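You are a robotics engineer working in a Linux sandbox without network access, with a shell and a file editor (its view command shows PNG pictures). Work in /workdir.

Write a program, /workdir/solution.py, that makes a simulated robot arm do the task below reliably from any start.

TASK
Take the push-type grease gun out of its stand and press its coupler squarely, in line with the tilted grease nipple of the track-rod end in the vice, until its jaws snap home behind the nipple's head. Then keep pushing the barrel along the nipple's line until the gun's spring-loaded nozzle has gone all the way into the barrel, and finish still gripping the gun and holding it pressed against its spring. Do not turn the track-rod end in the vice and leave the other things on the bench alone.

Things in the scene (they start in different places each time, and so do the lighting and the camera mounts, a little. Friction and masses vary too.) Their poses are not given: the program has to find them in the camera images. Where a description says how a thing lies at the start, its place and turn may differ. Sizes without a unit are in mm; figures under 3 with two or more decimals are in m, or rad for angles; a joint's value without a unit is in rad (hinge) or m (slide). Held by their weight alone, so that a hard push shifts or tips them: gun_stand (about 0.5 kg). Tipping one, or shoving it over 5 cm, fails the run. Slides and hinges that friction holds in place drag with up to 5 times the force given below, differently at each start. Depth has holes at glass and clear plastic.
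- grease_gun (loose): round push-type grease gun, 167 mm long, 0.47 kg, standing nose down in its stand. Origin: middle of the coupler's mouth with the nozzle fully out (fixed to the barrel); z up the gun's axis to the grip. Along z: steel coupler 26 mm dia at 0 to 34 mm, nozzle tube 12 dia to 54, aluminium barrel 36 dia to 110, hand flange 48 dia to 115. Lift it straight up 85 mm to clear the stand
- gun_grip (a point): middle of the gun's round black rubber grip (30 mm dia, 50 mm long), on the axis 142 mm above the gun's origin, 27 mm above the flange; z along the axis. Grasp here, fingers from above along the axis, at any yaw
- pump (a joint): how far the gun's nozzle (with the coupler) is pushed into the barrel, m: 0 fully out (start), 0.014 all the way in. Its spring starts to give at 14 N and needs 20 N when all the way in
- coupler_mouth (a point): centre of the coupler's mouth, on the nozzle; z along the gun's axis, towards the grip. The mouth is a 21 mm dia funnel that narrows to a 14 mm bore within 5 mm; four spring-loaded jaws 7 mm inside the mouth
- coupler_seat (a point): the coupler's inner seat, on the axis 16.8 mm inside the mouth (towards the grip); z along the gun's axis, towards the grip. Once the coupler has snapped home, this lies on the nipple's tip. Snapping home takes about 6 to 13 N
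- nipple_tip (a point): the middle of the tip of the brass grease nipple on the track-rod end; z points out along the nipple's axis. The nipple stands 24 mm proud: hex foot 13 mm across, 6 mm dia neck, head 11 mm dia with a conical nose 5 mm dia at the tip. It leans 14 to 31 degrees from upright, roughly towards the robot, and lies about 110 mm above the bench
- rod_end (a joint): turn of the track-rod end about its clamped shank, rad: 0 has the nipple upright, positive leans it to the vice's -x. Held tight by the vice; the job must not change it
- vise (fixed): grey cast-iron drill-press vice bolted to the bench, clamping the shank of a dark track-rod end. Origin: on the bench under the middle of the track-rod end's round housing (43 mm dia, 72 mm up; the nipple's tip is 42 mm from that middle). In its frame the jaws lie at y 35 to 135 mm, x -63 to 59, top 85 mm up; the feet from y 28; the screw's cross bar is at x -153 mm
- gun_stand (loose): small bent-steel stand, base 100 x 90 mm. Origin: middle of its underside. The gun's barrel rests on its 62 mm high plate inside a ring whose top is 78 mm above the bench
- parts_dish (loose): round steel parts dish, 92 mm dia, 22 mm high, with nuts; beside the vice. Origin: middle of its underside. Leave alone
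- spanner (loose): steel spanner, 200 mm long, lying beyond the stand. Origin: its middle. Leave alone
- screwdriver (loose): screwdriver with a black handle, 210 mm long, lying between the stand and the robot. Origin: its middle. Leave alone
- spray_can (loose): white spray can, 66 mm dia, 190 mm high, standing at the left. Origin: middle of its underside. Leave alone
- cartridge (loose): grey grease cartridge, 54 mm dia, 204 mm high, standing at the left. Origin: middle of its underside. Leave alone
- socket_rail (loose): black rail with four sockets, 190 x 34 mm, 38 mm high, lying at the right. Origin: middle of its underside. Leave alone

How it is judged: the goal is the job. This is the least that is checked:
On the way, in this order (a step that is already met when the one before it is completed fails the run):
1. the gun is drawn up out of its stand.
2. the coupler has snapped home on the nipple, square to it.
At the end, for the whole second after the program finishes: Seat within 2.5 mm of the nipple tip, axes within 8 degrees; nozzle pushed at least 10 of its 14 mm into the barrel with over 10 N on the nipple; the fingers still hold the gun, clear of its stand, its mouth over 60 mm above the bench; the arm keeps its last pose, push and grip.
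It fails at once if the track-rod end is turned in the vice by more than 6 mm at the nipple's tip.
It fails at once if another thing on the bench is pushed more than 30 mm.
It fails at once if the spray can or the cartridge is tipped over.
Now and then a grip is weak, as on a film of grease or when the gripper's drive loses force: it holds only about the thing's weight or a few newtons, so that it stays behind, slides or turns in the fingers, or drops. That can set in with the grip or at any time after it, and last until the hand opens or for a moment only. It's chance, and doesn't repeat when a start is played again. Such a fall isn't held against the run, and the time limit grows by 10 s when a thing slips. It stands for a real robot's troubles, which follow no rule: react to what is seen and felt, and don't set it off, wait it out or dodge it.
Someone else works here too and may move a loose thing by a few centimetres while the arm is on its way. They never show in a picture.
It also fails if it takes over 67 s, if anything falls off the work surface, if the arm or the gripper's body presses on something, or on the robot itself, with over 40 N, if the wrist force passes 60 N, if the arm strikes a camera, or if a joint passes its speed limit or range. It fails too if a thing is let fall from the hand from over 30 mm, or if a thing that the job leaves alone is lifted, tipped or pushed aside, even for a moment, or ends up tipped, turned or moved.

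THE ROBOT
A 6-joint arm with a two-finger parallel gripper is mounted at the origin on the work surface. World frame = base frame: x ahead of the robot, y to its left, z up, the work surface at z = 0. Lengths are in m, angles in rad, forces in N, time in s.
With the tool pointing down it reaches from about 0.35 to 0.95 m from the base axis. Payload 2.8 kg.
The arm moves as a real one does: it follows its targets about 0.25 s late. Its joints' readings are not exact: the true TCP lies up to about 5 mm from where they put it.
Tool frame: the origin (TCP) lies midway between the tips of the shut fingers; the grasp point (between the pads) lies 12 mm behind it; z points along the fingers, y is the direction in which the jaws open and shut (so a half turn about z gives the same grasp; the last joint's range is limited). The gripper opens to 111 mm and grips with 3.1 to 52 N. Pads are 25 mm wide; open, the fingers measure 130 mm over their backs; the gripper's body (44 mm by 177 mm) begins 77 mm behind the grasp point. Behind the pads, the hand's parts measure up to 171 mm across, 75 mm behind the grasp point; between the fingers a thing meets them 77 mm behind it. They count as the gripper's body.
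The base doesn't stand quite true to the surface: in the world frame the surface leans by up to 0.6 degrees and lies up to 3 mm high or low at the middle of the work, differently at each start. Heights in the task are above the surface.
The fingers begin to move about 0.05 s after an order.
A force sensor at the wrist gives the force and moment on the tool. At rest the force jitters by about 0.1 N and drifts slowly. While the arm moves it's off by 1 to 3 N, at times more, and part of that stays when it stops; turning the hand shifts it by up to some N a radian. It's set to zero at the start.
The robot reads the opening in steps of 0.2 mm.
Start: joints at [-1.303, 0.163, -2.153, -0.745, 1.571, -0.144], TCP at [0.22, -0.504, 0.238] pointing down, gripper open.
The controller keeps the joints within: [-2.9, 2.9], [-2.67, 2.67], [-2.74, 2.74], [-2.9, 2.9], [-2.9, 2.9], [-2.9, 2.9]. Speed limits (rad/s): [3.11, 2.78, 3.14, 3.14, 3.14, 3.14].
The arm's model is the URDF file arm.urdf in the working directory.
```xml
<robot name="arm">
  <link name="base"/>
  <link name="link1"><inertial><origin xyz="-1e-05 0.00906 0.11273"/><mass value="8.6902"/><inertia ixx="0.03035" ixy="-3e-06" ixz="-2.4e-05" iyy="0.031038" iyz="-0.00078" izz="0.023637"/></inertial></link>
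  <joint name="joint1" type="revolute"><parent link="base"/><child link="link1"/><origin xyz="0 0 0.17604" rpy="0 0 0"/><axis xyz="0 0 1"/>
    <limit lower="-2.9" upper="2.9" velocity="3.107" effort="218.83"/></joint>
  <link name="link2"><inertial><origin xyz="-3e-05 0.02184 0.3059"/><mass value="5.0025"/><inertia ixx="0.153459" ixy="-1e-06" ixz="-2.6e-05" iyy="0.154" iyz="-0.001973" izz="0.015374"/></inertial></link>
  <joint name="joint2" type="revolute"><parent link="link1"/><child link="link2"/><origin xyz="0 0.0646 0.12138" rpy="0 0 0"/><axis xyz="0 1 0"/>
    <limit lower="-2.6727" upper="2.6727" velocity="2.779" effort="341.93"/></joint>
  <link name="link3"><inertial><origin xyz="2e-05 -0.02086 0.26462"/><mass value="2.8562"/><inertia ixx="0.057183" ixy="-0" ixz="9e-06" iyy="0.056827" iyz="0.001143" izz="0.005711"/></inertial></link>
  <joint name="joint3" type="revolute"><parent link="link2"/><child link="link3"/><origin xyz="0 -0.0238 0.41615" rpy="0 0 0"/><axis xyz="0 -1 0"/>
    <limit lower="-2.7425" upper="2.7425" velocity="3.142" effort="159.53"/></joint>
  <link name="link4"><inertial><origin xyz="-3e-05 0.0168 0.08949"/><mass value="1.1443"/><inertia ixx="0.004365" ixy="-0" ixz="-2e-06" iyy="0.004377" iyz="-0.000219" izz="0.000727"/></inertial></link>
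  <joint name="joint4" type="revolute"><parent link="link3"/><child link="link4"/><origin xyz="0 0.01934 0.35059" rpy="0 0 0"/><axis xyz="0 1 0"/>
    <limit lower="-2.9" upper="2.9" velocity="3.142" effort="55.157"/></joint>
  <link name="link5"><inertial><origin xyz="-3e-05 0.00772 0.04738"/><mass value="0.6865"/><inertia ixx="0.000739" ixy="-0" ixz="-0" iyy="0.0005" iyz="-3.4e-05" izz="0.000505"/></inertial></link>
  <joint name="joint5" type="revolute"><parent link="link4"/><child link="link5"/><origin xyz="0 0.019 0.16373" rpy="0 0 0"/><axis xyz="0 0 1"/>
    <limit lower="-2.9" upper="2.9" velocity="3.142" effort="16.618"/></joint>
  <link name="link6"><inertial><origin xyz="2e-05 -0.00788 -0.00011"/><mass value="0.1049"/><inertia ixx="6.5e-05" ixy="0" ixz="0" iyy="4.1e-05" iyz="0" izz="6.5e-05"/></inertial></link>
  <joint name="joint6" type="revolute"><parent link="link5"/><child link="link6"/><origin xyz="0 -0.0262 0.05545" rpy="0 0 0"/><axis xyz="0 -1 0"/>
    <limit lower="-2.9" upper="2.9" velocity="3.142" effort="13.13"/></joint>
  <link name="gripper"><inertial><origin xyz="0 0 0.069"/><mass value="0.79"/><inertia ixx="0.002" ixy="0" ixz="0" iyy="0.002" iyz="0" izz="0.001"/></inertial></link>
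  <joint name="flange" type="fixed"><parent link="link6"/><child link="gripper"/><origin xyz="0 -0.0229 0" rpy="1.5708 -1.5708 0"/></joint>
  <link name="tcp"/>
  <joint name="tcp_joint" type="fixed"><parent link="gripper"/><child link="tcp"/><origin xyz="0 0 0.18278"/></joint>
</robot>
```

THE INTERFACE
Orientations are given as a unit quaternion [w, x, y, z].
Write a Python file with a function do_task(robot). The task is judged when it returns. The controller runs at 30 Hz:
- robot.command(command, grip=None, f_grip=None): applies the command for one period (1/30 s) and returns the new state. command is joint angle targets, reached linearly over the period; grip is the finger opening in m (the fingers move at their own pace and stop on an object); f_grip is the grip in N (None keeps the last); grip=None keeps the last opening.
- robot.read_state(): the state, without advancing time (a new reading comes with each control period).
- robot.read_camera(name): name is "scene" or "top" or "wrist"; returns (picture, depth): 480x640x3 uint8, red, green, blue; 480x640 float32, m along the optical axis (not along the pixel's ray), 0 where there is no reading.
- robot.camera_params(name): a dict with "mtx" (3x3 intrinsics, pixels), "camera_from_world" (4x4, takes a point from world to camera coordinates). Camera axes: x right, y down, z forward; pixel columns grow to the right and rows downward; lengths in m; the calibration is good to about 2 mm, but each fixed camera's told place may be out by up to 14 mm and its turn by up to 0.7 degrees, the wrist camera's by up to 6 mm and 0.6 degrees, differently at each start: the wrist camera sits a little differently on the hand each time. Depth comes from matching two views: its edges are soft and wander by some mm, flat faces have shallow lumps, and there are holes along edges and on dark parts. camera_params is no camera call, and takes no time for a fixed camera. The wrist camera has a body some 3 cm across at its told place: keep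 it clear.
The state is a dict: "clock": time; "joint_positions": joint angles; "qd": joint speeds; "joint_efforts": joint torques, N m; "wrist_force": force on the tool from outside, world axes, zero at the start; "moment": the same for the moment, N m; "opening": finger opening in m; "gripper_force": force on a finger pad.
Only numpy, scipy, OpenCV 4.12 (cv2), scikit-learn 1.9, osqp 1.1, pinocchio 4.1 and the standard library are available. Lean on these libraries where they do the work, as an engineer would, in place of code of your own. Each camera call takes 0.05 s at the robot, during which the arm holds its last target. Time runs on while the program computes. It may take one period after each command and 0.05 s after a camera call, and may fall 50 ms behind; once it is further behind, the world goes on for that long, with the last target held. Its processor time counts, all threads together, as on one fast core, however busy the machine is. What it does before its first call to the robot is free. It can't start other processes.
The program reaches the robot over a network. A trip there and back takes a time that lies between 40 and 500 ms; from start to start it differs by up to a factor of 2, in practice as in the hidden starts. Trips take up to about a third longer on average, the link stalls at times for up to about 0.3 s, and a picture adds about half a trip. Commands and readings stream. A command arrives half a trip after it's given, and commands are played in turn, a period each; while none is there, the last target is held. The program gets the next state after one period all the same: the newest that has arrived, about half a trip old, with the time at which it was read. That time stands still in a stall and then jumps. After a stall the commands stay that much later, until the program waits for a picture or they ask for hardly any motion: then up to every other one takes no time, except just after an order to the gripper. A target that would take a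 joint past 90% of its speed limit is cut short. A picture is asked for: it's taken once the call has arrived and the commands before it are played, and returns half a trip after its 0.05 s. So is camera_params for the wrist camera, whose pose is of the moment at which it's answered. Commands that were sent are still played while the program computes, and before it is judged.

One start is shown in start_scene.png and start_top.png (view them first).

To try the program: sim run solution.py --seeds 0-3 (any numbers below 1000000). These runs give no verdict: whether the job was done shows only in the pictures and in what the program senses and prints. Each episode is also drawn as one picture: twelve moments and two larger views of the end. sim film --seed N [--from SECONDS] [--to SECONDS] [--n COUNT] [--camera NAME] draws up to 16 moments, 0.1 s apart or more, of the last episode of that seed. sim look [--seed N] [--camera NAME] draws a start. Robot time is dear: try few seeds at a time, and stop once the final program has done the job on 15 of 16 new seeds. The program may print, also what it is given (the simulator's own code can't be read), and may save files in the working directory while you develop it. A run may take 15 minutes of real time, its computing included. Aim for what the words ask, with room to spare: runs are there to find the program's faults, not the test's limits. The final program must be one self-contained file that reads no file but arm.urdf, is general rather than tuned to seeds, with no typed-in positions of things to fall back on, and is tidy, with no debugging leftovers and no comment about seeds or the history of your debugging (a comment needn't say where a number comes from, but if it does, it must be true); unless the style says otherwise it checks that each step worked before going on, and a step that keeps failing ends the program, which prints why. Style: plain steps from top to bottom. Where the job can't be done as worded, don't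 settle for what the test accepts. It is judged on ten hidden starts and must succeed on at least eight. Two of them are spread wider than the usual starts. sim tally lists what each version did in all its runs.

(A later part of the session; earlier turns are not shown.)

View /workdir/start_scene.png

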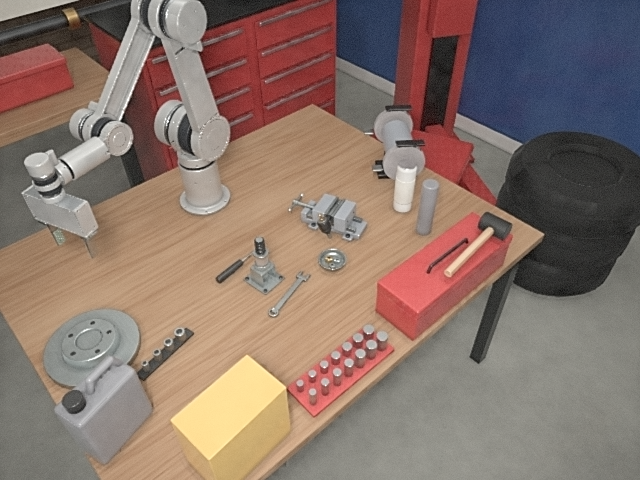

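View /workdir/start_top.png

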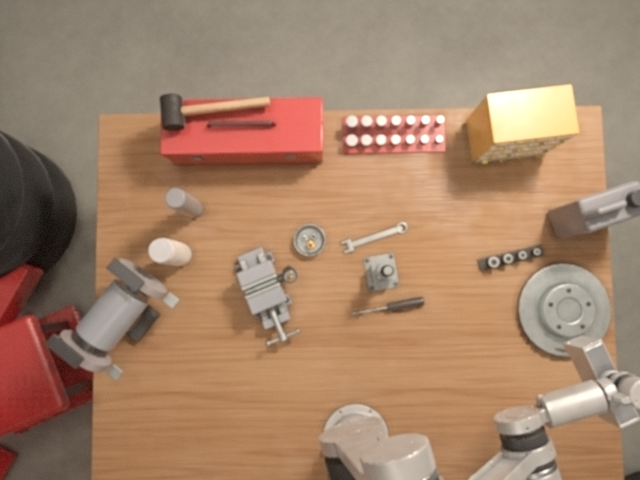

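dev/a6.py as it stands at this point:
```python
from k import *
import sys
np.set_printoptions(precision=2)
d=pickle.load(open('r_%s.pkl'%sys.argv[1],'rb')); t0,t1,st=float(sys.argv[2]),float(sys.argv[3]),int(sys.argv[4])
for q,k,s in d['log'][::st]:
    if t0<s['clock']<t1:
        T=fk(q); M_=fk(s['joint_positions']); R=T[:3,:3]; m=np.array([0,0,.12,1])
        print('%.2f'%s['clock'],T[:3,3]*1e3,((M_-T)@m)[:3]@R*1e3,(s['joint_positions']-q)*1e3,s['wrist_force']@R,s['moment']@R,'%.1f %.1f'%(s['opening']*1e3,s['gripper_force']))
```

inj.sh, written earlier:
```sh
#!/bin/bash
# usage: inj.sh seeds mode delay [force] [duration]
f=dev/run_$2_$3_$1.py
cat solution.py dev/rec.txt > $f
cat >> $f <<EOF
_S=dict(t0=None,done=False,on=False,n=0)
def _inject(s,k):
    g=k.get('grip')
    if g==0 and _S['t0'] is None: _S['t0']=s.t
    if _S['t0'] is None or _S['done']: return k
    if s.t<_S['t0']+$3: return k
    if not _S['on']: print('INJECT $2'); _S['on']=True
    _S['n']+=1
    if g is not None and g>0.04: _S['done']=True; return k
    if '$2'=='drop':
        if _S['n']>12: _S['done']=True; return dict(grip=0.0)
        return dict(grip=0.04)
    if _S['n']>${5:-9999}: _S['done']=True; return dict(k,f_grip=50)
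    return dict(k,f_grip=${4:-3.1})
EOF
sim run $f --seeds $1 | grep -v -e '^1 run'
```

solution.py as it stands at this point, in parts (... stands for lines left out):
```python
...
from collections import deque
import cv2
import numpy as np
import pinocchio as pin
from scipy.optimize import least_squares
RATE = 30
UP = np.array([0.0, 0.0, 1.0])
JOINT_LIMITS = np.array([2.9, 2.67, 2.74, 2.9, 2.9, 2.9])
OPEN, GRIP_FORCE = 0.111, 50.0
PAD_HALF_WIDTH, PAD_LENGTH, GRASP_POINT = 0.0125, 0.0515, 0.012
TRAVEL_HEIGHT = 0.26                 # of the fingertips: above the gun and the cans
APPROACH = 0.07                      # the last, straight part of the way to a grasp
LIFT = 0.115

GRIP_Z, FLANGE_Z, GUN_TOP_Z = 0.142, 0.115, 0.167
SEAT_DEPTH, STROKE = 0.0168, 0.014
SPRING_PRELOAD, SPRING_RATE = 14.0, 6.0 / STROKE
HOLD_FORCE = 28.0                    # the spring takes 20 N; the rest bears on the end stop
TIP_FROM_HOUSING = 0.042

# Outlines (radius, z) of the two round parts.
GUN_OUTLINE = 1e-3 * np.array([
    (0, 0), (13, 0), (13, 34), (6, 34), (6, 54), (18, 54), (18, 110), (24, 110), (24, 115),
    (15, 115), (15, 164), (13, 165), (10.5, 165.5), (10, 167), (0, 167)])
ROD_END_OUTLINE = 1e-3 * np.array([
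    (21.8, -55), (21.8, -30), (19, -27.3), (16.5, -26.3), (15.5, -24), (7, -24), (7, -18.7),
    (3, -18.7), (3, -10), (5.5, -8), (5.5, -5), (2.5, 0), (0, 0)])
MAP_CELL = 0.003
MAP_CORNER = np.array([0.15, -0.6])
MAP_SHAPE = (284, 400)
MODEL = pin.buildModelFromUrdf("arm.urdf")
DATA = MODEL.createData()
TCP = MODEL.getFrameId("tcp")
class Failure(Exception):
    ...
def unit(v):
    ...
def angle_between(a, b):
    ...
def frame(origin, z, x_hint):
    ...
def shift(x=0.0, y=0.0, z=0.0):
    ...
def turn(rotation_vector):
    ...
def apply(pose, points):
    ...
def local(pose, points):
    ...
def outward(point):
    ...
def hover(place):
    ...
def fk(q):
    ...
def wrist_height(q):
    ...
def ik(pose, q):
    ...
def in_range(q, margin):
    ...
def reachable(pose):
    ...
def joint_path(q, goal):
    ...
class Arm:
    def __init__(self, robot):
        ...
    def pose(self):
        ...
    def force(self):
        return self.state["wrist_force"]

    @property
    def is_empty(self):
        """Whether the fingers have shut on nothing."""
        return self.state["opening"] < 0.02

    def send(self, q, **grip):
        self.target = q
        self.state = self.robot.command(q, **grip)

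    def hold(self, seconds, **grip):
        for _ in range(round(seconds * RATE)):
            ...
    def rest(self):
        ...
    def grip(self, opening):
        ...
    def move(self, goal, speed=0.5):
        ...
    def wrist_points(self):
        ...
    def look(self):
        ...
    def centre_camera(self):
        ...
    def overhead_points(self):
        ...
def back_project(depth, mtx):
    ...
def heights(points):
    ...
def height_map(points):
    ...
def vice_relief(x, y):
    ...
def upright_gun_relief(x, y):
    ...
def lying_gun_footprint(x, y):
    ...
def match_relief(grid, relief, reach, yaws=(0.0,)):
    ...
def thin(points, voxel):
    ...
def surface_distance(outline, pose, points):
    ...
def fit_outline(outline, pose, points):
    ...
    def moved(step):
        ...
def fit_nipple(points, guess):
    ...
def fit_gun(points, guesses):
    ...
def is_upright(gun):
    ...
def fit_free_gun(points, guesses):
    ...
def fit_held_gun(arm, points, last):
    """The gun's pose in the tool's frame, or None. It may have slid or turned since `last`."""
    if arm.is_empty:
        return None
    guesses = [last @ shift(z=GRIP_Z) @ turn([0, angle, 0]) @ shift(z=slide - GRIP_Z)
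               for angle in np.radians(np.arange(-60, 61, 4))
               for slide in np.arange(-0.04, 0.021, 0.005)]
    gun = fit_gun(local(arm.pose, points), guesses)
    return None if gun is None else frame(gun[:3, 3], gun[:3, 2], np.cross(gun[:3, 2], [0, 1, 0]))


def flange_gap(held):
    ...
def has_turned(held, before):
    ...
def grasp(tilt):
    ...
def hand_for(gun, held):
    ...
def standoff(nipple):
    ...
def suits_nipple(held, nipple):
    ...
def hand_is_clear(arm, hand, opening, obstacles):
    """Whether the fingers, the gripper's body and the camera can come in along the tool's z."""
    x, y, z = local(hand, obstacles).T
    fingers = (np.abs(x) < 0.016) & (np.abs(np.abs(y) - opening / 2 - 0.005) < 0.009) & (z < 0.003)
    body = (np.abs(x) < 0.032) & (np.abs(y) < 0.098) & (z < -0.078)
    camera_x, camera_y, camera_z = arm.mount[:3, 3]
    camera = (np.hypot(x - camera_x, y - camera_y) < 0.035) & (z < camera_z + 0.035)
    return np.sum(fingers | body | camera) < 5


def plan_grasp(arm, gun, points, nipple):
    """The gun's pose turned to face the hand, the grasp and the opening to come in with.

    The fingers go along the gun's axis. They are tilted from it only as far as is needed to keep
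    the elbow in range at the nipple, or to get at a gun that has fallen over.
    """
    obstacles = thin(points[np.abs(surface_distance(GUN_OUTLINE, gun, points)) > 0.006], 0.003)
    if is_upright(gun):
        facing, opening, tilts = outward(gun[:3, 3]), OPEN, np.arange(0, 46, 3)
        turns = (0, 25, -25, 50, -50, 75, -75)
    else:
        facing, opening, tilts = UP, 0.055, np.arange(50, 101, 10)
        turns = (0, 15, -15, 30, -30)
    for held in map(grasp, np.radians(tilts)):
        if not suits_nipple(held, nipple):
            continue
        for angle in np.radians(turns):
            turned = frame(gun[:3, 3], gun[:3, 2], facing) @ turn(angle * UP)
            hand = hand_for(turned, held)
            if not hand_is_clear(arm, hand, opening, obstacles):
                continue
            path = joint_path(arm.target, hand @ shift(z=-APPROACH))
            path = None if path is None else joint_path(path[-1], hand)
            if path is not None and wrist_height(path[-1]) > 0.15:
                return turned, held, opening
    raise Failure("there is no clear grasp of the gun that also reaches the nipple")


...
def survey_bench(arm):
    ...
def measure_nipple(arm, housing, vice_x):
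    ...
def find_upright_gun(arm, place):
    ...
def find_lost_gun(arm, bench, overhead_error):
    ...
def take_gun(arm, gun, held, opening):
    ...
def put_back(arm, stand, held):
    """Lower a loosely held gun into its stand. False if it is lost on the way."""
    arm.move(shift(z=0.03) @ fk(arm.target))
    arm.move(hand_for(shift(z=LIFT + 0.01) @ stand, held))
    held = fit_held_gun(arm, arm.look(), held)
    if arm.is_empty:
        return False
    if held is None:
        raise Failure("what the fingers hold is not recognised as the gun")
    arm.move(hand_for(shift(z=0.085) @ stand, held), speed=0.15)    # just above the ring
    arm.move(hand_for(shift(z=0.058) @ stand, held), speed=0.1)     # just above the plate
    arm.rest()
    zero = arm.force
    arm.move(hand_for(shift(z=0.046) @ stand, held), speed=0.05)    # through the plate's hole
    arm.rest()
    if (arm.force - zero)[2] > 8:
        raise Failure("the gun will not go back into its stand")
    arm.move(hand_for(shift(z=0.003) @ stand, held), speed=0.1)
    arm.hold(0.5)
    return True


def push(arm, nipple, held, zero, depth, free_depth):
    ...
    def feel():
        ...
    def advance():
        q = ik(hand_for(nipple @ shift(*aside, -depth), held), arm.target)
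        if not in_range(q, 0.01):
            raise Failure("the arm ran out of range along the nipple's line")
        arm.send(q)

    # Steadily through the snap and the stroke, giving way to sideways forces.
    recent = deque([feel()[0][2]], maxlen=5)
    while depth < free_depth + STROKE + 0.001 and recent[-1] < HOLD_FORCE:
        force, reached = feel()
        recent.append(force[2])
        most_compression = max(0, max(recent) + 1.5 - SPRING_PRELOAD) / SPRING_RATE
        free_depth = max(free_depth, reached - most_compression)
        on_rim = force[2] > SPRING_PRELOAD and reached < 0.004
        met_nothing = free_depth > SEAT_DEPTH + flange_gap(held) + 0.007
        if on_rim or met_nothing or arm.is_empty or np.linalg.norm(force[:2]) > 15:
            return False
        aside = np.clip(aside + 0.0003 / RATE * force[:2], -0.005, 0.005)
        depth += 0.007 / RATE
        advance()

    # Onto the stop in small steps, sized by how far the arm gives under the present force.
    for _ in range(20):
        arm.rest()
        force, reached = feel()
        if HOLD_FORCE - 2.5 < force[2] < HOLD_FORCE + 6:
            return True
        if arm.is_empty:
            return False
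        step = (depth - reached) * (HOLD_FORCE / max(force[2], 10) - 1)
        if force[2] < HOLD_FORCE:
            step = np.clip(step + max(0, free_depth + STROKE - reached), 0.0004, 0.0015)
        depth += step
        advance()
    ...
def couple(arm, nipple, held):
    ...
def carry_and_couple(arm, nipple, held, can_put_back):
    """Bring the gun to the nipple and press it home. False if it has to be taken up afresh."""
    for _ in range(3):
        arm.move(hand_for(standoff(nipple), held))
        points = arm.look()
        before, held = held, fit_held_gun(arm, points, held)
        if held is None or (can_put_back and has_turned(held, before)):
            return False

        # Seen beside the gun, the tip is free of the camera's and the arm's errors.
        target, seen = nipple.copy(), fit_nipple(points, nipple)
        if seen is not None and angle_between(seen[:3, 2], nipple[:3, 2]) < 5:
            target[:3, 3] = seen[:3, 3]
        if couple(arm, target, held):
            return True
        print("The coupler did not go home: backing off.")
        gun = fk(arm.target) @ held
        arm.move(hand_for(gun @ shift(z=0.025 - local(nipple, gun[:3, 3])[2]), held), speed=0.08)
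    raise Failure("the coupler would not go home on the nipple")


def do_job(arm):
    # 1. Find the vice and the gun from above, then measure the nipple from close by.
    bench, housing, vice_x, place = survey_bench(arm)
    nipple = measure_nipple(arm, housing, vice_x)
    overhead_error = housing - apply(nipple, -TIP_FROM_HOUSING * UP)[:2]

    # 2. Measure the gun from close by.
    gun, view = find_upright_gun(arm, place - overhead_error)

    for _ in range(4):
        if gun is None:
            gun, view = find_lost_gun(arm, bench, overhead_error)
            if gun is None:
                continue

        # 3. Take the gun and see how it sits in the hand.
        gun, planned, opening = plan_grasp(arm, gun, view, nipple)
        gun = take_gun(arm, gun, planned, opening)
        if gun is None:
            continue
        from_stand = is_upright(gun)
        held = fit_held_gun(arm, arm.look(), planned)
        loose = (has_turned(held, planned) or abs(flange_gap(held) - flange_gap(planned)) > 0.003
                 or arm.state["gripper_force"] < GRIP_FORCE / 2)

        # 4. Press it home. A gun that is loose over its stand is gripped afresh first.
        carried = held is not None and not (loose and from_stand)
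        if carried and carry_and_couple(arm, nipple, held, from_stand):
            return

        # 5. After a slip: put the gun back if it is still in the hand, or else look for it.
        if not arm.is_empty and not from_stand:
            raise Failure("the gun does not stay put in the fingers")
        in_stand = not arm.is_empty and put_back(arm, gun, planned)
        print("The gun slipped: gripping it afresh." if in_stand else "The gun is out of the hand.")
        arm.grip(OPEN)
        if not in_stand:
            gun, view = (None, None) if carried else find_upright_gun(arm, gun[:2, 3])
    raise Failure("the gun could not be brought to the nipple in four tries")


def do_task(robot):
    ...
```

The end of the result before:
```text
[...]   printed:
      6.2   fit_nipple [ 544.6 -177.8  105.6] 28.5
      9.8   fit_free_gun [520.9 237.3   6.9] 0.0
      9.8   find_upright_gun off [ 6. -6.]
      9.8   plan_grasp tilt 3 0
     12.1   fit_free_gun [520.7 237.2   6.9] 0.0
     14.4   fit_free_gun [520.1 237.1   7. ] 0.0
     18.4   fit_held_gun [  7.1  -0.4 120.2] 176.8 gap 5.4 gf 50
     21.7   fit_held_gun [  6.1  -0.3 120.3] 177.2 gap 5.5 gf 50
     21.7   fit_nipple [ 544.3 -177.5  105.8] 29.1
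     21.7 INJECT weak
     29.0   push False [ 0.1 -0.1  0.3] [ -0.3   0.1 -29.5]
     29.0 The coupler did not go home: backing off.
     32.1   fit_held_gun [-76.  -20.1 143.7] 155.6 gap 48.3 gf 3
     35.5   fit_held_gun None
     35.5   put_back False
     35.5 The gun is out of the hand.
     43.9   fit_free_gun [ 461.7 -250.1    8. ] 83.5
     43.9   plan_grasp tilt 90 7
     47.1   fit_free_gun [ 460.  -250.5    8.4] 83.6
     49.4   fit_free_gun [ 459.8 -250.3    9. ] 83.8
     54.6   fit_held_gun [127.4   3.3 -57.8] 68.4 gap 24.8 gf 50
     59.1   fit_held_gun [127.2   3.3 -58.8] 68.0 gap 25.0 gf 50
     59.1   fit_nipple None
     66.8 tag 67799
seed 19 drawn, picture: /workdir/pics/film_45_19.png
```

```bash
cd /workdir/dev; python a6.py 83128 47 67 15 | cut -c1-60,95-200; echo; python a6.py 75317 50 67 15 | cut -c1-60,95-200; cd ..; sim film --seed 19 --from 44 --to 62 --n 12
```

View /workdir/pics/film_44_26.png

View /workdir/pics/film_41_25.png

```text
47.17 [549.92 144.27 225.81] [-3.83 -0.8  -2.34] [ 2.59 -7.1-0.52  5.26] [-0.07  0.73 -0.04] 29.4 50.0
47.67 [551.11 143.87 222.54] [-3.35 -0.15 -2.73] [ 0.69 -7.3-0.99  5.24] [-0.09  0.74 -0.06] 29.4 50.0
48.17 [552.31 143.48 219.27] [-3.47 -0.27 -2.75] [ 0.78 -7.5-0.75  4.73] [-0.08  0.74 -0.03] 29.4 50.0
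48.67 [553.52 143.04 216.02] [-3.5  -0.29 -3.11] [ 1.01 -8.0 0.03  0.15] [-0.3  -0.62  0.03] 29.4 50.0
49.17 [554.69 142.66 212.74] [-3.23  0.39 -2.33] [ 0.61 -7.1-0.8   4.22] [ 0.03  0.62 -0.11] 29.4 50.0
49.67 [556.03 142.4  209.51] [-3.45  0.59 -2.76] [ 0.62 -8.3-1.34  4.5 ] [ 0.04  0.46 -0.1 ] 29.4 50.0
50.17 [557.05 141.84 206.2 ] [-3.77 -0.23 -3.75] [ 1.53 -9.2   1.34  -4.28] [-0.64 -1.9   0.14] 29.4 50.0
50.67 [557.93 141.13 202.86] [-3.73 -1.17 -4.4 ] [ 2.61 -8.8   2.45  -4.72] [-0.92 -2.19  0.25] 29.4 50.0
51.17 [558.85 140.56 199.52] [-3.56 -1.19 -4.52] [ 1.99 -9.1   0.26  -5.69] [-0.28 -2.4   0.02] 29.4 50.0
51.66 [558.98 140.49 199.08] [-1.4  -1.2  -2.76] [ 1.23 -4.5  -0.26  -6.73] [-0.24 -2.59 -0.  ] 29.4 50.0
52.56 [559.32 140.36 198.12] [-1.14 -1.2  -2.51] [ 1.11 -3.9   0.14  -7.07] [-0.28 -2.65  0.01] 29.4 50.0
53.46 [559.46 140.31 197.74] [-0.82 -1.33 -2.28] [ 1.19 -3.2   1.    -9.61] [-0.51 -3.27  0.09] 29.4 50.0
54.34 [559.59 140.26 197.37] [-1.14 -1.33 -2.51] [ 1.29 -3.9   0.91  -9.6 ] [-0.51 -3.25  0.09] 29.4 50.0
55.22 [559.42 140.32 197.85] [-0.41 -1.52 -2.18] [ 1.19 -2.5   2.18 -15.67] [-0.83 -4.89  0.19] 29.4 50.0
56.08 [559.28 140.38 198.24] [-0.08 -1.51 -1.92] [ 1.1  -1.8   2.15 -15.64] [-0.83 -4.89  0.19] 29.4 50.0
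56.97 [559.17 140.42 198.54] [ 0.16 -1.52 -1.72] [ 1.05 -1.2   2.19 -15.66] [-0.82 -4.9   0.19] 29.4 50.0
57.46 [559.17 140.42 198.54] [ 0.17 -1.51 -1.71] [ 1.04 -1.2   2.23 -15.65] [-0.81 -4.91  0.19] 29.4 50.0
58.38 [559.08 140.45 198.79] [ 0.36 -1.51 -1.53] [ 1.01 -0.7   2.21 -15.59] [-0.82 -4.88  0.19] 29.4 50.0
59.25 [559.02 140.48 198.98] [ 0.53 -1.5  -1.42] [ 0.94 -0.3   2.18 -15.69] [-0.81 -4.89  0.19] 29.4 50.0
60.16 [558.96 140.5  199.13] [ 0.65 -1.5  -1.32] [ 0.91 -0.0   2.28 -15.74] [-0.83 -4.91  0.18] 29.4 50.0
61.02 [558.92 140.52 199.25] [ 0.76 -1.51 -1.24] [ 0.89  0.1   2.21 -15.61] [-0.82 -4.9   0.18] 29.4 50.0
61.92 [558.88 140.53 199.35] [ 0.83 -1.52 -1.17] [ 0.89  0.3   2.25 -15.61] [-0.81 -4.9   0.18] 29.4 50.0
62.80 [558.85 140.54 199.43] [ 0.89 -1.51 -1.11] [ 0.85  0.4   2.26 -15.67] [-0.83 -4.9   0.19] 29.4 50.0
63.69 [558.83 140.55 199.49] [ 0.95 -1.5  -1.08] [ 0.83  0.6   2.25 -15.47] [-0.82 -4.89  0.19] 29.4 50.0
64.54 [558.82 140.55 199.53] [ 0.99 -1.5  -1.04] [ 0.84  0.6   2.18 -15.53] [-0.83 -4.9   0.2 ] 29.4 50.0
65.05 [558.82 140.55 199.53] [ 0.99 -1.51 -1.04] [ 0.83  0.6   2.23 -15.52] [-0.82 -4.9   0.2 ] 29.4 50.0
65.92 [558.8  140.56 199.57] [ 1.02 -1.51 -1.01] [ 0.84  0.7   2.23 -15.54] [-0.82 -4.89  0.19] 29.4 50.0
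66.79 [558.79 140.56 199.6 ] [ 1.05 -1.5  -1.  ] [ 0.8   0.8   2.25 -15.54] [-0.82 -4.89  0.19] 29.4 50.0

50.09 [440.62 179.82 217.81] [-3.81 -0.74 -2.95] [ 1.89 -9.5.03 4.13] [-0.    0.63  0.01] 29.4 49.9
50.58 [441.93 179.93 214.57] [-3.91 -0.89 -3.02] [ 2.15 -9.8-0.43  3.78] [-0.    0.63  0.  ] 29.4 49.9
51.08 [443.24 180.18 211.33] [-3.68 -0.19 -3.57] [  0.23 -10-5.43 -0.69 -2.92] [ 0.17 -0.84 -0.05] 29.4 49.9
51.60 [444.61 180.35 208.11] [-3.69 -0.01 -2.55] [-0.05 -9.3-0.46  7.27] [ 0.12  1.65 -0.03] 29.4 49.9
52.10 [445.97 180.69 204.89] [-4.29  0.01 -3.61] [ -0.15 -11 0.3  -0.81  2.37] [ 0.28  0.35 -0.09] 29.4 49.9
52.57 [447.2  180.87 201.62] [-4.45  0.01 -4.78] [  0.   -13-11.02  -0.38  -5.63] [ 0.15 -2.03 -0.05] 29.4 49.9
53.08 [448.3  180.98 198.29] [-4.23  0.02 -4.91] [  0.16 -12-12.19  -0.25  -6.64] [ 0.04 -2.27  0.  ] 29.4 49.9
53.58 [449.14 181.04 195.87] [-3.56 -0.02 -4.43] [  0.37 -11-13.46   0.46  -7.65] [-0.08 -2.48  0.04] 29.4 49.9
54.54 [449.3  181.05 195.48] [-0.39 -0.03 -1.61] [ 0.38 -2.7   1.1   -9.04] [-0.31 -2.72  0.11] 29.4 49.9
55.48 [449.45 181.07 195.11] [-0.39  0.03 -1.68] [ 0.41 -2.8   0.79 -10.43] [-0.22 -3.1   0.08] 29.4 49.9
55.98 [449.45 181.07 195.11] [-0.39  0.02 -1.67] [ 0.42 -2.8   0.73 -10.54] [-0.22 -3.09  0.07] 29.4 49.9
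56.92 [449.6  181.08 194.74] [-0.7   0.04 -1.92] [ 0.43 -3.7   0.75 -10.5 ] [-0.21 -3.11  0.07] 29.4 49.9
57.89 [449.46 181.07 195.08] [-0.05 -0.03 -1.66] [ 0.43 -2.3   0.96 -18.01] [-0.29 -5.01  0.12] 29.4 49.9
58.81 [449.35 181.06 195.35] [ 0.16 -0.02 -1.46] [ 0.41 -1.7   0.98 -18.01] [-0.28 -5.01  0.1 ] 29.4 49.9
59.77 [449.26 181.05 195.56] [ 0.34 -0.01 -1.31] [ 0.38 -1.1   1.   -17.97] [-0.29 -5.02  0.12] 29.4 49.9
60.69 [449.2  181.04 195.73] [ 0.48 -0.02 -1.19] [ 0.39 -0.8   0.95 -18.06] [-0.29 -5.01  0.11] 29.4 49.9
61.64 [449.14 181.04 195.86] [ 0.59 -0.02 -1.11] [ 0.38 -0.5   1.   -18.03] [-0.29 -5.01  0.11] 29.4 49.9
62.57 [449.1  181.03 195.96] [ 0.68 -0.03 -1.06] [ 0.38 -0.3   0.94 -18.03] [-0.28 -5.01  0.1 ] 29.4 49.9
63.08 [449.1  181.03 195.96] [ 0.66 -0.01 -1.04] [ 0.36 -0.3   0.97 -17.99] [-0.29 -5.02  0.11] 29.4 49.9
64.02 [449.07 181.03 196.03] [ 0.73 -0.01 -0.98] [ 0.35 -0.1   0.91 -17.99] [-0.3  -5.01  0.11] 29.4 49.9
65.07 [449.05 181.03 196.09] [ 0.78 -0.01 -0.95] [ 0.35  0.    0.91 -18.08] [-0.29 -5.01  0.12] 29.4 49.9
66.04 [449.03 181.03 196.14] [ 0.81 -0.03 -0.9 ] [ 0.36  0.1   0.88 -17.88] [-0.29 -5.    0.11] 29.4 49.9
picture: /workdir/pics/part_1_19.png
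```

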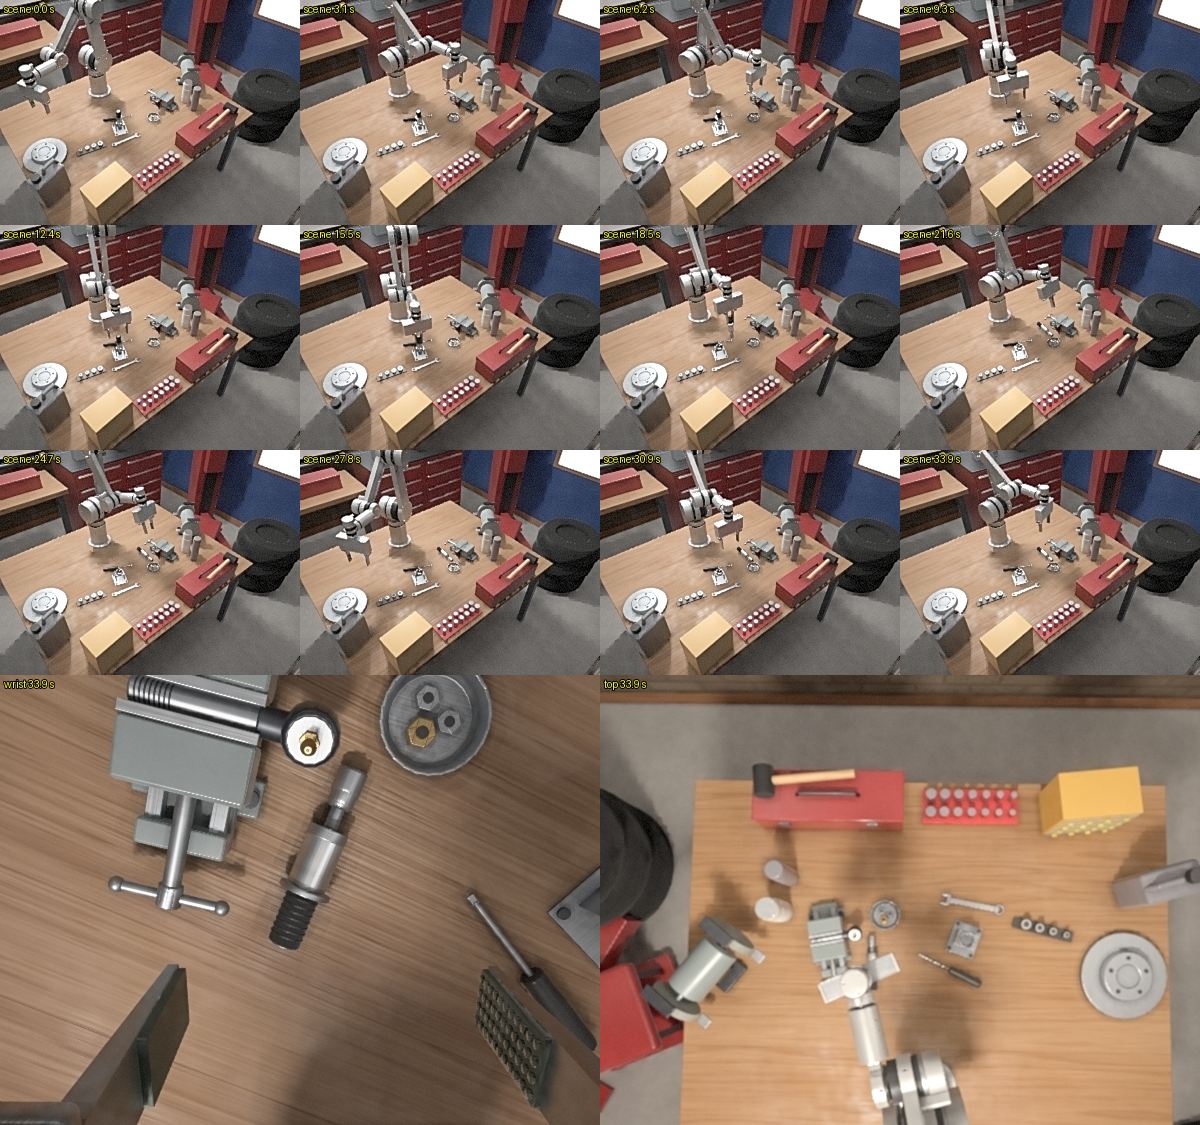

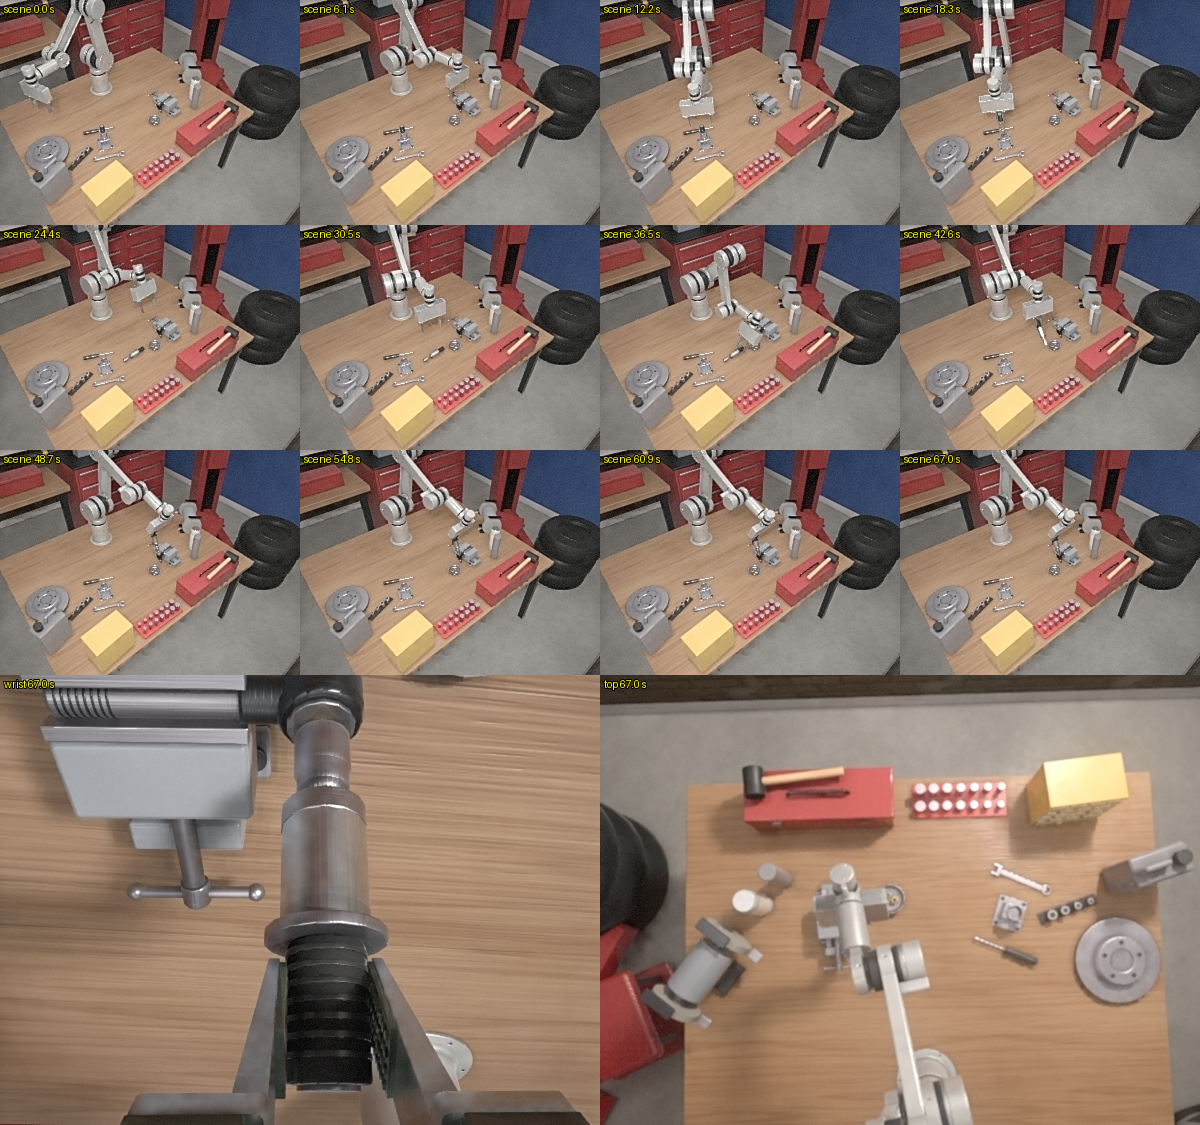

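View /workdir/pics/part_1_19.png

```bash
cd /workdir/dev; python a6.py 67799 49.5 55 6 | cut -c1-60,95-220; cat > a9.py <<'E'
import sys; sys.path.insert(0,'..')
from solution import *
np.set_printoptions(precision=2,suppress=True,linewidth=150)
n=turn([0,0,-.1])@turn([0,-.28,0]); n[:3,3]=.451,.217,.107
gun=frame(np.array([.4544,.1748,.012]),np.array([-.97,-.2,.1]),UP)
q0=ik(hover(np.array([.38,.16])),np.array([.3,.3,-2.2,-1,1.57,0]))
for t in range(50,131,10):
    held=grasp(np.radians(t)); h=hand_for(gun,held); hh=hand_for(n,held)
    print(t,suits_nipple(held,n),ik(hh,np.array([.4,.3,-2.2,-1,1.57,0])),ik(h,q0),wrist_height(ik(h,q0)) if ik(h,q0) is not None else 0, ik(h@shift(z=-.07),q0))
E
python a9.py
```

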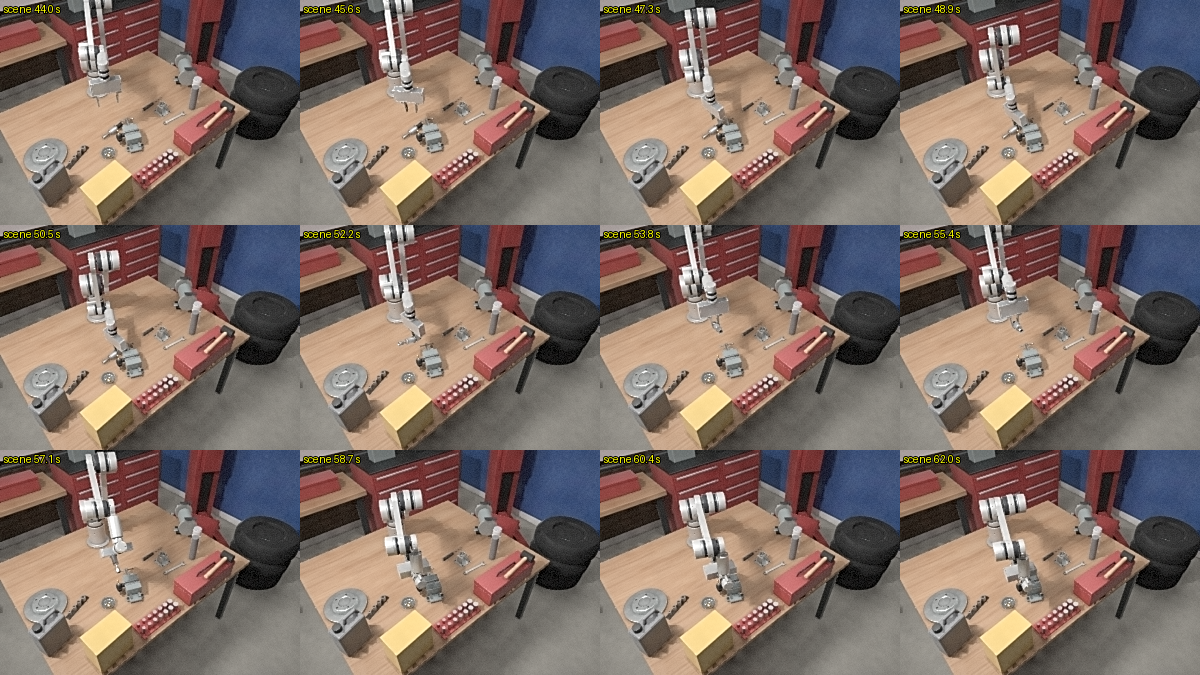

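```text
49.67 [ 449.83 -117.91   11.2 ] [0.01 0.16 0.02] [ 0.   -0.0-0.1   0.08] [-0.    0.08  0.01] 55.1 0.0
49.87 [ 449.83 -117.91   11.2 ] [0.05 0.1  0.02] [-0.   -0.0-0.21  0.1 ] [0.01 0.07 0.01] 54.4 0.0
50.08 [ 449.83 -117.91   11.2 ] [ 0.07  0.06 -0.  ] [-0.   -02 -0.11  0.11] [-0.01  0.07  0.01] 32.7 0.0
50.27 [ 449.83 -117.91   11.2 ] [ 0.07  0.05 -0.  ] [ 0.01 -02 -0.03 -0.  ] [-0.04  0.08  0.04] 29.2 50.0
50.86 [ 449.83 -117.91   15.3 ] [0.53 0.07 4.09] [ -0.01  16-0.05 -0.11  0.11] [-0.04  0.08  0.04] 29.2 50.0
51.08 [ 449.84 -117.91   42.68] [ 3.59  0.05 31.29] [  -0.02 -0.  ] [-0.06 -0.13  0.04] [-0.04  0.07  0.03] 29.2 50.0
51.27 [ 449.83 -117.91   90.45] [ 8.9   0.02 78.75] [   0.    0.02] [-0.04 -0.07  0.09] [-0.03  0.08  0.03] 29.2 50.0
51.48 [ 449.84 -117.91  136.13] [ 13.71   1.18 122.68] [  -03    1.  ] [ 15.16 -18.25  31.24] [3.52 3.36 0.49] 29.2 50.0
51.67 [ 449.84 -117.91  158.98] [ 16.22  -1.8  123.78] [  -02    1.72] [ 12.47 -23.52  25.25] [5.18 2.76 0.57] 29.4 49.9
51.88 [ 449.83 -117.91  161.28] [11.46 -0.67 86.66] [  -0.05  2.44] [ 1.24 -2.1   6.17] [ 0.06 -0.06 -0.  ] 29.4 49.7
52.08 [ 449.83 -117.91  165.37] [ 6.08 -0.88 43.67] [  -2.48 51.29] [1.39 0.91 5.37] [ 0.03 -0.06  0.01] 29.4 49.7
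52.28 [ 449.83 -117.91  178.79] [ 3.05 -2.12 27.95] [ -10.44211.21] [ 0.74 -0.28  3.9 ] [ 0.01 -0.07  0.  ] 29.4 49.7
52.47 [ 449.83 -117.91  200.39] [-0.36 -2.55 42.64] [ -22.79467.72] [0.1  0.63 5.45] [ 0.02 -0.06 -0.  ] 29.4 49.7
52.68 [ 449.83 -117.91  224.78] [-3.66 -6.43 62.08] [ -32.97712.83] [ 1.09 -0.34  5.67] [ 0.04 -0.06  0.02] 29.4 49.7
52.87 [ 449.83 -117.91  245.31] [-4.99 -9.   72.32] [ -35.37841.34] [ 0.09 -0.09  5.44] [ 0.05 -0.07  0.01] 29.4 49.7
53.08 [ 449.83 -117.91  257.09] [-5.11 -8.41 63.67] [ -27.47742.37] [0.33 0.53 5.65] [ 0.07 -0.11 -0.  ] 29.4 49.7
53.28 [ 449.83 -117.91  259.99] [-3.82 -5.84 43.25] [ -16.31504.56] [-0.43 -1.61  5.01] [ 0.06 -0.15  0.  ] 29.4 49.7
53.48 [ 449.83 -117.91  260.  ] [-2.06 -3.39 22.03] [ -7.01 ] [-1.23  0.11  4.43] [ 0.05 -0.2  -0.02] 29.4 49.7
53.67 [ 449.83 -117.91  260.  ] [-0.82 -2.01  8.44] [ -2.06 ] [-0.12 -1.17  5.89] [ 0.04 -0.23 -0.01] 29.4 49.7
53.88 [ 449.83 -117.91  260.  ] [-0.5  -1.14  2.61] [-0.18  33 -0.31  4.75] [ 0.01 -0.26 -0.02] 29.4 49.7
54.84 [ 449.83 -117.93  259.99] [ 0.04 -0.02  0.02] [-0.03 -22 -0.21  5.54] [ 0.01 -0.26  0.  ] 29.4 49.7
50 True [ 0.23  0.18 -1.88  0.07  1.75  0.28] [ 0.2   1.96 -2.59 -3.58  1.57  0.  ] 0.08426960991453139 [ 0.2   2.19 -2.77 -3.98  1.57  0.  ]
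60 True [ 0.22  0.29 -1.73  0.29  1.79  0.23] [ 0.2   1.84 -2.73 -3.42  1.57  0.  ] 0.13628092269677156 [ 0.2   2.12 -2.94 -3.91  1.57  0.  ]
70 True [ 0.2   0.41 -1.57  0.51  1.82  0.18] [ 0.2   1.61 -2.82 -3.11  1.57  0.  ] 0.18488247567019883 [ 0.2   1.72 -3.04 -3.43  1.57  0.  ]
80 True [ 0.19  0.53 -1.41  0.73  1.83  0.13] [ 0.2   1.22 -2.84 -2.56  1.57  0.  ] 0.21865228106619106 [ 0.2   0.76 -2.92 -2.18  1.57  0.  ]
90 True [ 0.19  0.67 -1.25  0.93  1.85  0.08] [ 0.2   0.81 -2.77 -1.91  1.57  0.  ] 0.21801093141558342 [ 0.2   0.36 -2.74 -1.44  1.57  0.  ]
100 True [ 0.18  0.81 -1.08  1.14  1.85  0.03] [ 0.2   0.58 -2.64 -1.38  1.57  0.  ] 0.21147631966349068 [ 0.2   0.28 -2.56 -0.99  1.57  0.  ]
110 True [ 0.18  0.96 -0.91  1.34  1.85 -0.02] [ 0.2   0.49 -2.49 -0.96  1.57  0.  ] 0.1992470570552401 [ 0.2   0.3  -2.37 -0.66  1.57  0.  ]
120 True [ 0.19  1.11 -0.74  1.55  1.85 -0.07] [ 0.2   0.49 -2.33 -0.63  1.57  0.  ] 0.1816946458208471 [ 0.2   0.39 -2.18 -0.37  1.57  0.  ]
130 True [ 0.19  1.27 -0.56  1.75  1.84 -0.12] [ 0.2   0.55 -2.16 -0.34  1.57  0.  ] 0.15935243238860541 [ 0.2   0.5  -1.98 -0.12  1.57  0.  ]
```

```bash
cd /workdir; python - <<'E'
s=open('solution.py').read()
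def rep(a,b):
    global s
    assert s.count(a)==1,(s.count(a),a)
    s=s.replace(a,b)
rep('''        if HOLD_FORCE - 2.5 < force[2] < HOLD_FORCE + 6:
            return True
        if arm.is_empty:
            return False
        step = (depth - reached) * (HOLD_FORCE / max(force[2], 10) - 1)
        if force[2] < HOLD_FORCE:
            step = np.clip(step + max(0, free_depth + STROKE - reached), 0.0004, 0.0015)
        depth += step
''','''        if arm.is_empty:
            return False
        if force[2] > MAX_FORCE:
            depth -= 0.0007
        elif force[2] > HOLD_FORCE - 2.5:
            return True
        else:
            step = (depth - reached) * (HOLD_FORCE / max(force[2], 10) - 1)
            depth += np.clip(step + max(0, free_depth + STROKE - reached), 0.0004, 0.0015)
''')
rep('HOLD_FORCE = 28.0                    #','HOLD_FORCE, MAX_FORCE = 28.0, 42.0   #')
open('solution.py','w').write(s)
E
cd dev; cat > a10.py <<'E'
import sys,pickle; sys.path.insert(0,'..')
from solution import *
np.set_printoptions(precision=3,suppress=True,linewidth=150)
d=pickle.load(open('r_89923.pkl','rb'))
class A(Arm):
    def __init__(s,i):
        s.mount=np.linalg.inv(d['wrist']['camera_from_world']@fk(d['wq']['joint_positions'])); s.intrinsics=d['wrist']['mtx']; s.robot=s; s.i=i
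    def hold(s,t): pass
    def read_camera(s,n): return d['pics'][s.i][1:3]
    def read_state(s): return d['pics'][s.i][3]
a=A(1); a.centre_camera(); a.i=-1; P=a.look(); a.target=a.state['joint_positions']
n=turn([0,0,-.1])@turn([0,-.28,0]); n[:3,3]=.451,.217,.107
gun=fit_free_gun(P,[frame(np.array([.4544,.1748,.0063]),np.array([-np.cos(y),-np.sin(y),.12]),UP) for y in np.arange(-.5,.5,.03)]); print(gun)
ob=thin(P[np.abs(surface_distance(GUN_OUTLINE,gun,P))>.006],.003)
for t in range(70,131,10):
  for r in (0,15,-15,30,-30):
    h=hand_for(frame(gun[:3,3],gun[:3,2],UP)@turn(np.radians(r)*UP),grasp(np.radians(t)))
    p=joint_path(a.target,h@shift(z=-APPROACH)); p2=None if p is None else joint_path(p[-1],h)
    print(t,r,h[:3,3],hand_is_clear(a,h,.055,ob),p is not None,p2 is not None and wrist_height(p2[-1]))
E
python a10.py
```

```text
[[ 0.121 -0.05  -0.991  0.455]
 [ 0.005  0.999 -0.05   0.175]
 [ 0.993  0.001  0.121  0.006]
 [ 0.     0.     0.     1.   ]]
70 0 [0.323 0.168 0.011] True False False
70 15 [0.323 0.165 0.012] False False False
70 -15 [0.323 0.171 0.012] False False False
70 30 [0.323 0.163 0.013] False False False
70 -30 [0.323 0.174 0.013] False False False
80 0 [0.322 0.168 0.011] True False False
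80 15 [0.322 0.165 0.011] True False False
80 -15 [0.322 0.171 0.011] False False False
80 30 [0.322 0.162 0.012] False True 0.1907157147130092
80 -30 [0.322 0.174 0.012] False False False
90 0 [0.322 0.168 0.011] True True False
90 15 [0.322 0.165 0.011] False True 0.20815067990087396
90 -15 [0.322 0.171 0.011] False False False
90 30 [0.322 0.162 0.012] False True 0.18894426193082248
90 -30 [0.322 0.174 0.012] False False False
100 0 [0.322 0.168 0.011] False True 0.2074339406463788
100 15 [0.322 0.165 0.011] False True 0.20098249798121987
100 -15 [0.322 0.171 0.011] False True 0.20098254117374642
100 30 [0.322 0.162 0.012] False True 0.18206786832343527
100 -30 [0.322 0.174 0.012] False True 0.18206795179662005
110 0 [0.323 0.168 0.011] False True 0.19449949606544717
110 15 [0.323 0.165 0.012] False True 0.18834360011544654
110 -15 [0.323 0.171 0.012] False True 0.18834364334187853
110 30 [0.323 0.163 0.013] False True 0.1702954696218505
110 -30 [0.323 0.174 0.013] False True 0.17029555314257697
120 0 [0.324 0.168 0.012] False True 0.1762913189321585
120 15 [0.324 0.166 0.012] False True 0.17061801283813047
120 -15 [0.324 0.171 0.012] False True 0.17061805607007055
120 30 [0.324 0.163 0.013] False True 0.1539847642202108
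120 -30 [0.324 0.174 0.013] False True 0.15398484774135568
130 0 [0.325 0.168 0.013] False True 0.15336265551648598
130 15 [0.325 0.166 0.013] False True 0.1483443191613379
130 -15 [0.325 0.171 0.013] False True 0.14834436239049104
130 30 [0.325 0.164 0.014] False True 0.13363134465398108
130 -30 [0.325 0.173 0.014] False True 0.13363142816606816
```

```bash
cd /workdir/dev; cat >> a10.py <<'E'
print('----')
for t,r in((100,0),(90,15)):
    h=hand_for(frame(gun[:3,3],gun[:3,2],UP)@turn(np.radians(r)*UP),grasp(np.radians(t)))
    L=local(h,ob); x,y,z=L.T
    f=(np.abs(x) < 0.016) & (np.abs(np.abs(y) - .055 / 2 - 0.005) < 0.009) & (z < 0.003); b=(np.abs(x) < 0.032) & (np.abs(y) < 0.098) & (z < -0.078)
    print(f.sum(),b.sum(),L[f][:5],ob[f][:5],ob[b][:3])
E
python a10.py | sed -n '/----/,$p'
```

```text
----
0 0 [] [] []
7 0 [[ 0.015 -0.039  0.002]
 [ 0.009 -0.037  0.003]
 [ 0.014 -0.037  0.003]
 [ 0.014 -0.035  0.003]
 [ 0.002 -0.04   0.003]] [[ 0.334  0.203 -0.003]
 [ 0.328  0.2   -0.002]
 [ 0.333  0.201 -0.003]
 [ 0.333  0.199 -0.002]
 [ 0.321  0.203 -0.002]] []
```

```bash
cd /workdir; python - <<'E'
s=open('solution.py').read()
def rep(a,b):
    global s
    assert s.count(a)==1,(s.count(a),a)
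    s=s.replace(a,b)
rep("(np.abs(x) < 0.016) & (np.abs(np.abs(y) - opening / 2 - 0.005) < 0.009) & (z < 0.003)","(np.abs(x) < 0.015) & (np.abs(np.abs(y) - opening / 2 - 0.004) < 0.007) & (z < 0.002)")
rep("< 0.035) & (z < camera_z + 0.035)","< 0.03) & (z < camera_z + 0.026)")
rep("np.arange(50, 101, 10)","np.arange(50, 111, 10)")
rep('''    def send(self''','''    @property
    def is_weak(self):
        """Whether the gripper's drive has lost its force."""
        return self.state["gripper_force"] < GRIP_FORCE / 2

    def send(self''')
rep('''        on_rim = force[2] > SPRING_PRELOAD and reached < 0.004
''','''        bad_start = reached < 0.004 and (force[2] > SPRING_PRELOAD or arm.is_weak)
''')
rep("if on_rim or","if bad_start or")
rep("(can_put_back and has_turned(held, before))","can_put_back and (arm.is_weak or has_turned(held, before))")
rep('''        loose = (has_turned(held, planned) or abs(flange_gap(held) - flange_gap(planned)) > 0.003
                 or arm.state["gripper_force"] < GRIP_FORCE / 2)''','''        loose = (arm.is_weak or has_turned(held, planned)
                 or abs(flange_gap(held) - flange_gap(planned)) > 0.003)''')
open('solution.py','w').write(s)
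E
(dev/inj.sh 23-23 drop 3.7 > dev/o1 & dev/inj.sh 26-26 drop 6.5 >dev/o2 & dev/inj.sh 19-19 weak 7.3 > dev/o3 & wait); cat dev/o[123]
```

```text
seed 23: ran (52.25 s, 1.6 s of it while the program computed)
  peaks (forces smoothed over 0.04 s; joint_speed as a share of its limit): {'wrist_N': 23.9, 'joint_speed': 0.42}
  printed:
      6.4   fit_nipple [599.8 124.6 111.9] 21.2
      9.5   fit_free_gun [597.6 -93.    9.7] 0.0
      9.5   find_upright_gun off [2. 4.]
      9.5   plan_grasp tilt 0 0
     11.6   fit_free_gun [598.2 -92.    9.2] 0.0
     13.8   fit_free_gun [598.7 -92.    9.9] 0.0
     17.8   fit_held_gun [ -0.8   0.7 119. ] 179.3 gap 4.0 gf 50
     17.8 INJECT drop
     20.3   fit_held_gun None
     20.3 The gun is out of the hand.
     28.7   fit_free_gun [595.4 -91.    9.7] 0.0
     28.7   find_upright_gun off [2. 6.]
     28.7   plan_grasp tilt 0 0
     30.9   fit_free_gun [595.5 -91.    9.3] 0.0
     33.1   fit_free_gun [595.9 -90.9   9.8] 0.0
     37.1   fit_held_gun [ -0.5   0.8 119. ] 179.4 gap 4.0 gf 50
     39.5   fit_held_gun [ -1.1   0.3 119. ] 179.3 gap 4.0 gf 50
     39.5   fit_nipple [598.3 124.7 110.9] 21.3
     49.4   push True [-2.9 -2.  27.6] [  3.3   1.4 -31. ]
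     50.6   fit_held_gun [ -3.    0.8 118.9] 178.5 gap 4.0 gf 50
     50.6 Done: nozzle home, 28 N on the nipple, 0.3 deg off its line.
     50.6 tag 83128
seed 23 drawn, picture: /workdir/pics/film_46_23.png
seed 26: ran (56.78 s, 2.13 s of it while the program computed)
  peaks (forces smoothed over 0.04 s; joint_speed as a share of its limit): {'wrist_N': 25.62, 'joint_speed': 0.45}
  printed:
      6.1   fit_nipple [451.3 217.6 107.4] 15.8
      9.4   fit_free_gun [ 454.8 -113.9    4.7] 0.0
      9.4   find_upright_gun off [7. 8.]
      9.4   plan_grasp tilt 0 0
     11.4   fit_free_gun [ 455.3 -113.6    4.5] 0.0
     13.5   fit_free_gun [ 455.5 -114.     4.9] 0.0
     17.3   fit_held_gun [ -1.7  -0.1 119.5] 179.2 gap 4.5 gf 50
     19.9   fit_held_gun [ -1.9  -0.5 119.6] 179.1 gap 4.6 gf 50
     19.9   fit_nipple [450.1 217.6 107. ] 16.8
     20.1 INJECT drop
     21.7   push False [0. 0. 0.] [1.5 0.1 5.2]
     21.7 The coupler did not go home: backing off.
     23.8   fit_held_gun None
     23.8 The gun is out of the hand.
     32.0   fit_free_gun [453.2 174.8   6.5] 83.1
     32.0   plan_grasp tilt 90 16
     34.6   fit_free_gun [455.  173.7   6.1] 83.1
     36.8   fit_free_gun [455.1 173.4   6.4] 83.2
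     41.0   fit_held_gun [132.8   0.6 -11.1] 90.6 gap 17.7 gf 50
     44.5   fit_held_gun [132.8   0.6 -12. ] 90.2 gap 17.7 gf 50
     44.5   fit_nipple None
     54.0   push True [ 0.9 -1.8 30.7] [ -1.    0.3 -31.7]
     55.2   fit_held_gun [132.4   0.8 -13.4] 89.6 gap 17.5 gf 50
     55.2 Done: nozzle home, 30 N on the nipple, 0.5 deg off its line.
     55.2 tag 89923
seed 26 drawn, picture: /workdir/pics/film_47_26.png
seed 19: ran (61.55 s, 2.04 s of it while the program computed)
  peaks (forces smoothed over 0.04 s; joint_speed as a share of its limit): {'wrist_N': 34.18, 'joint_speed': 0.46}
  printed:
      6.2   fit_nipple [ 544.6 -177.8  105.6] 28.5
      9.8   fit_free_gun [521.  237.4   6.9] 0.0
      9.8   find_upright_gun off [ 6. -6.]
      9.8   plan_grasp tilt 3 0
     12.1   fit_free_gun [520.7 237.    6.9] 0.0
     14.3   fit_free_gun [520.1 237.1   7. ] 0.0
     18.4   fit_held_gun [  7.5  -0.3 120.2] 176.6 gap 5.4 gf 50
     21.6   fit_held_gun [  6.1  -0.1 120.4] 177.2 gap 5.5 gf 50
     21.6   fit_nipple [ 543.9 -177.7  105.6] 29.2
     21.8 INJECT weak
     23.5   push False [0. 0. 0.] [ 0.4 -0.   4.8]
     23.5 The coupler did not go home: backing off.
     25.8   fit_held_gun None
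     25.8 The gun is out of the hand.
     33.5   fit_free_gun [ 475.2 -120.9    9. ] 84.3
     33.5   plan_grasp tilt 50 6
     37.8   fit_free_gun [ 474.  -119.7   10.6] 84.7
     40.1   fit_free_gun [ 473.9 -119.9   10.2] 84.7
     46.5   fit_held_gun [104.1   0.4  77. ] 130.5 gap 14.2 gf 50
     48.6   fit_held_gun [104.2   0.4  76.9] 130.4 gap 14.2 gf 50
     48.6   fit_nipple None
     58.6   push True [-0.1 -0.5 38.4] [ -0.4   0.4 -31.7]
     59.9   fit_held_gun [104.4   0.2  76.3] 130.1 gap 14.0 gf 50
     59.9 Done: nozzle home, 38 N on the nipple, 0.2 deg off its line.
     59.9 tag 67799
seed 19 drawn, picture: /workdir/pics/film_48_19.png
```

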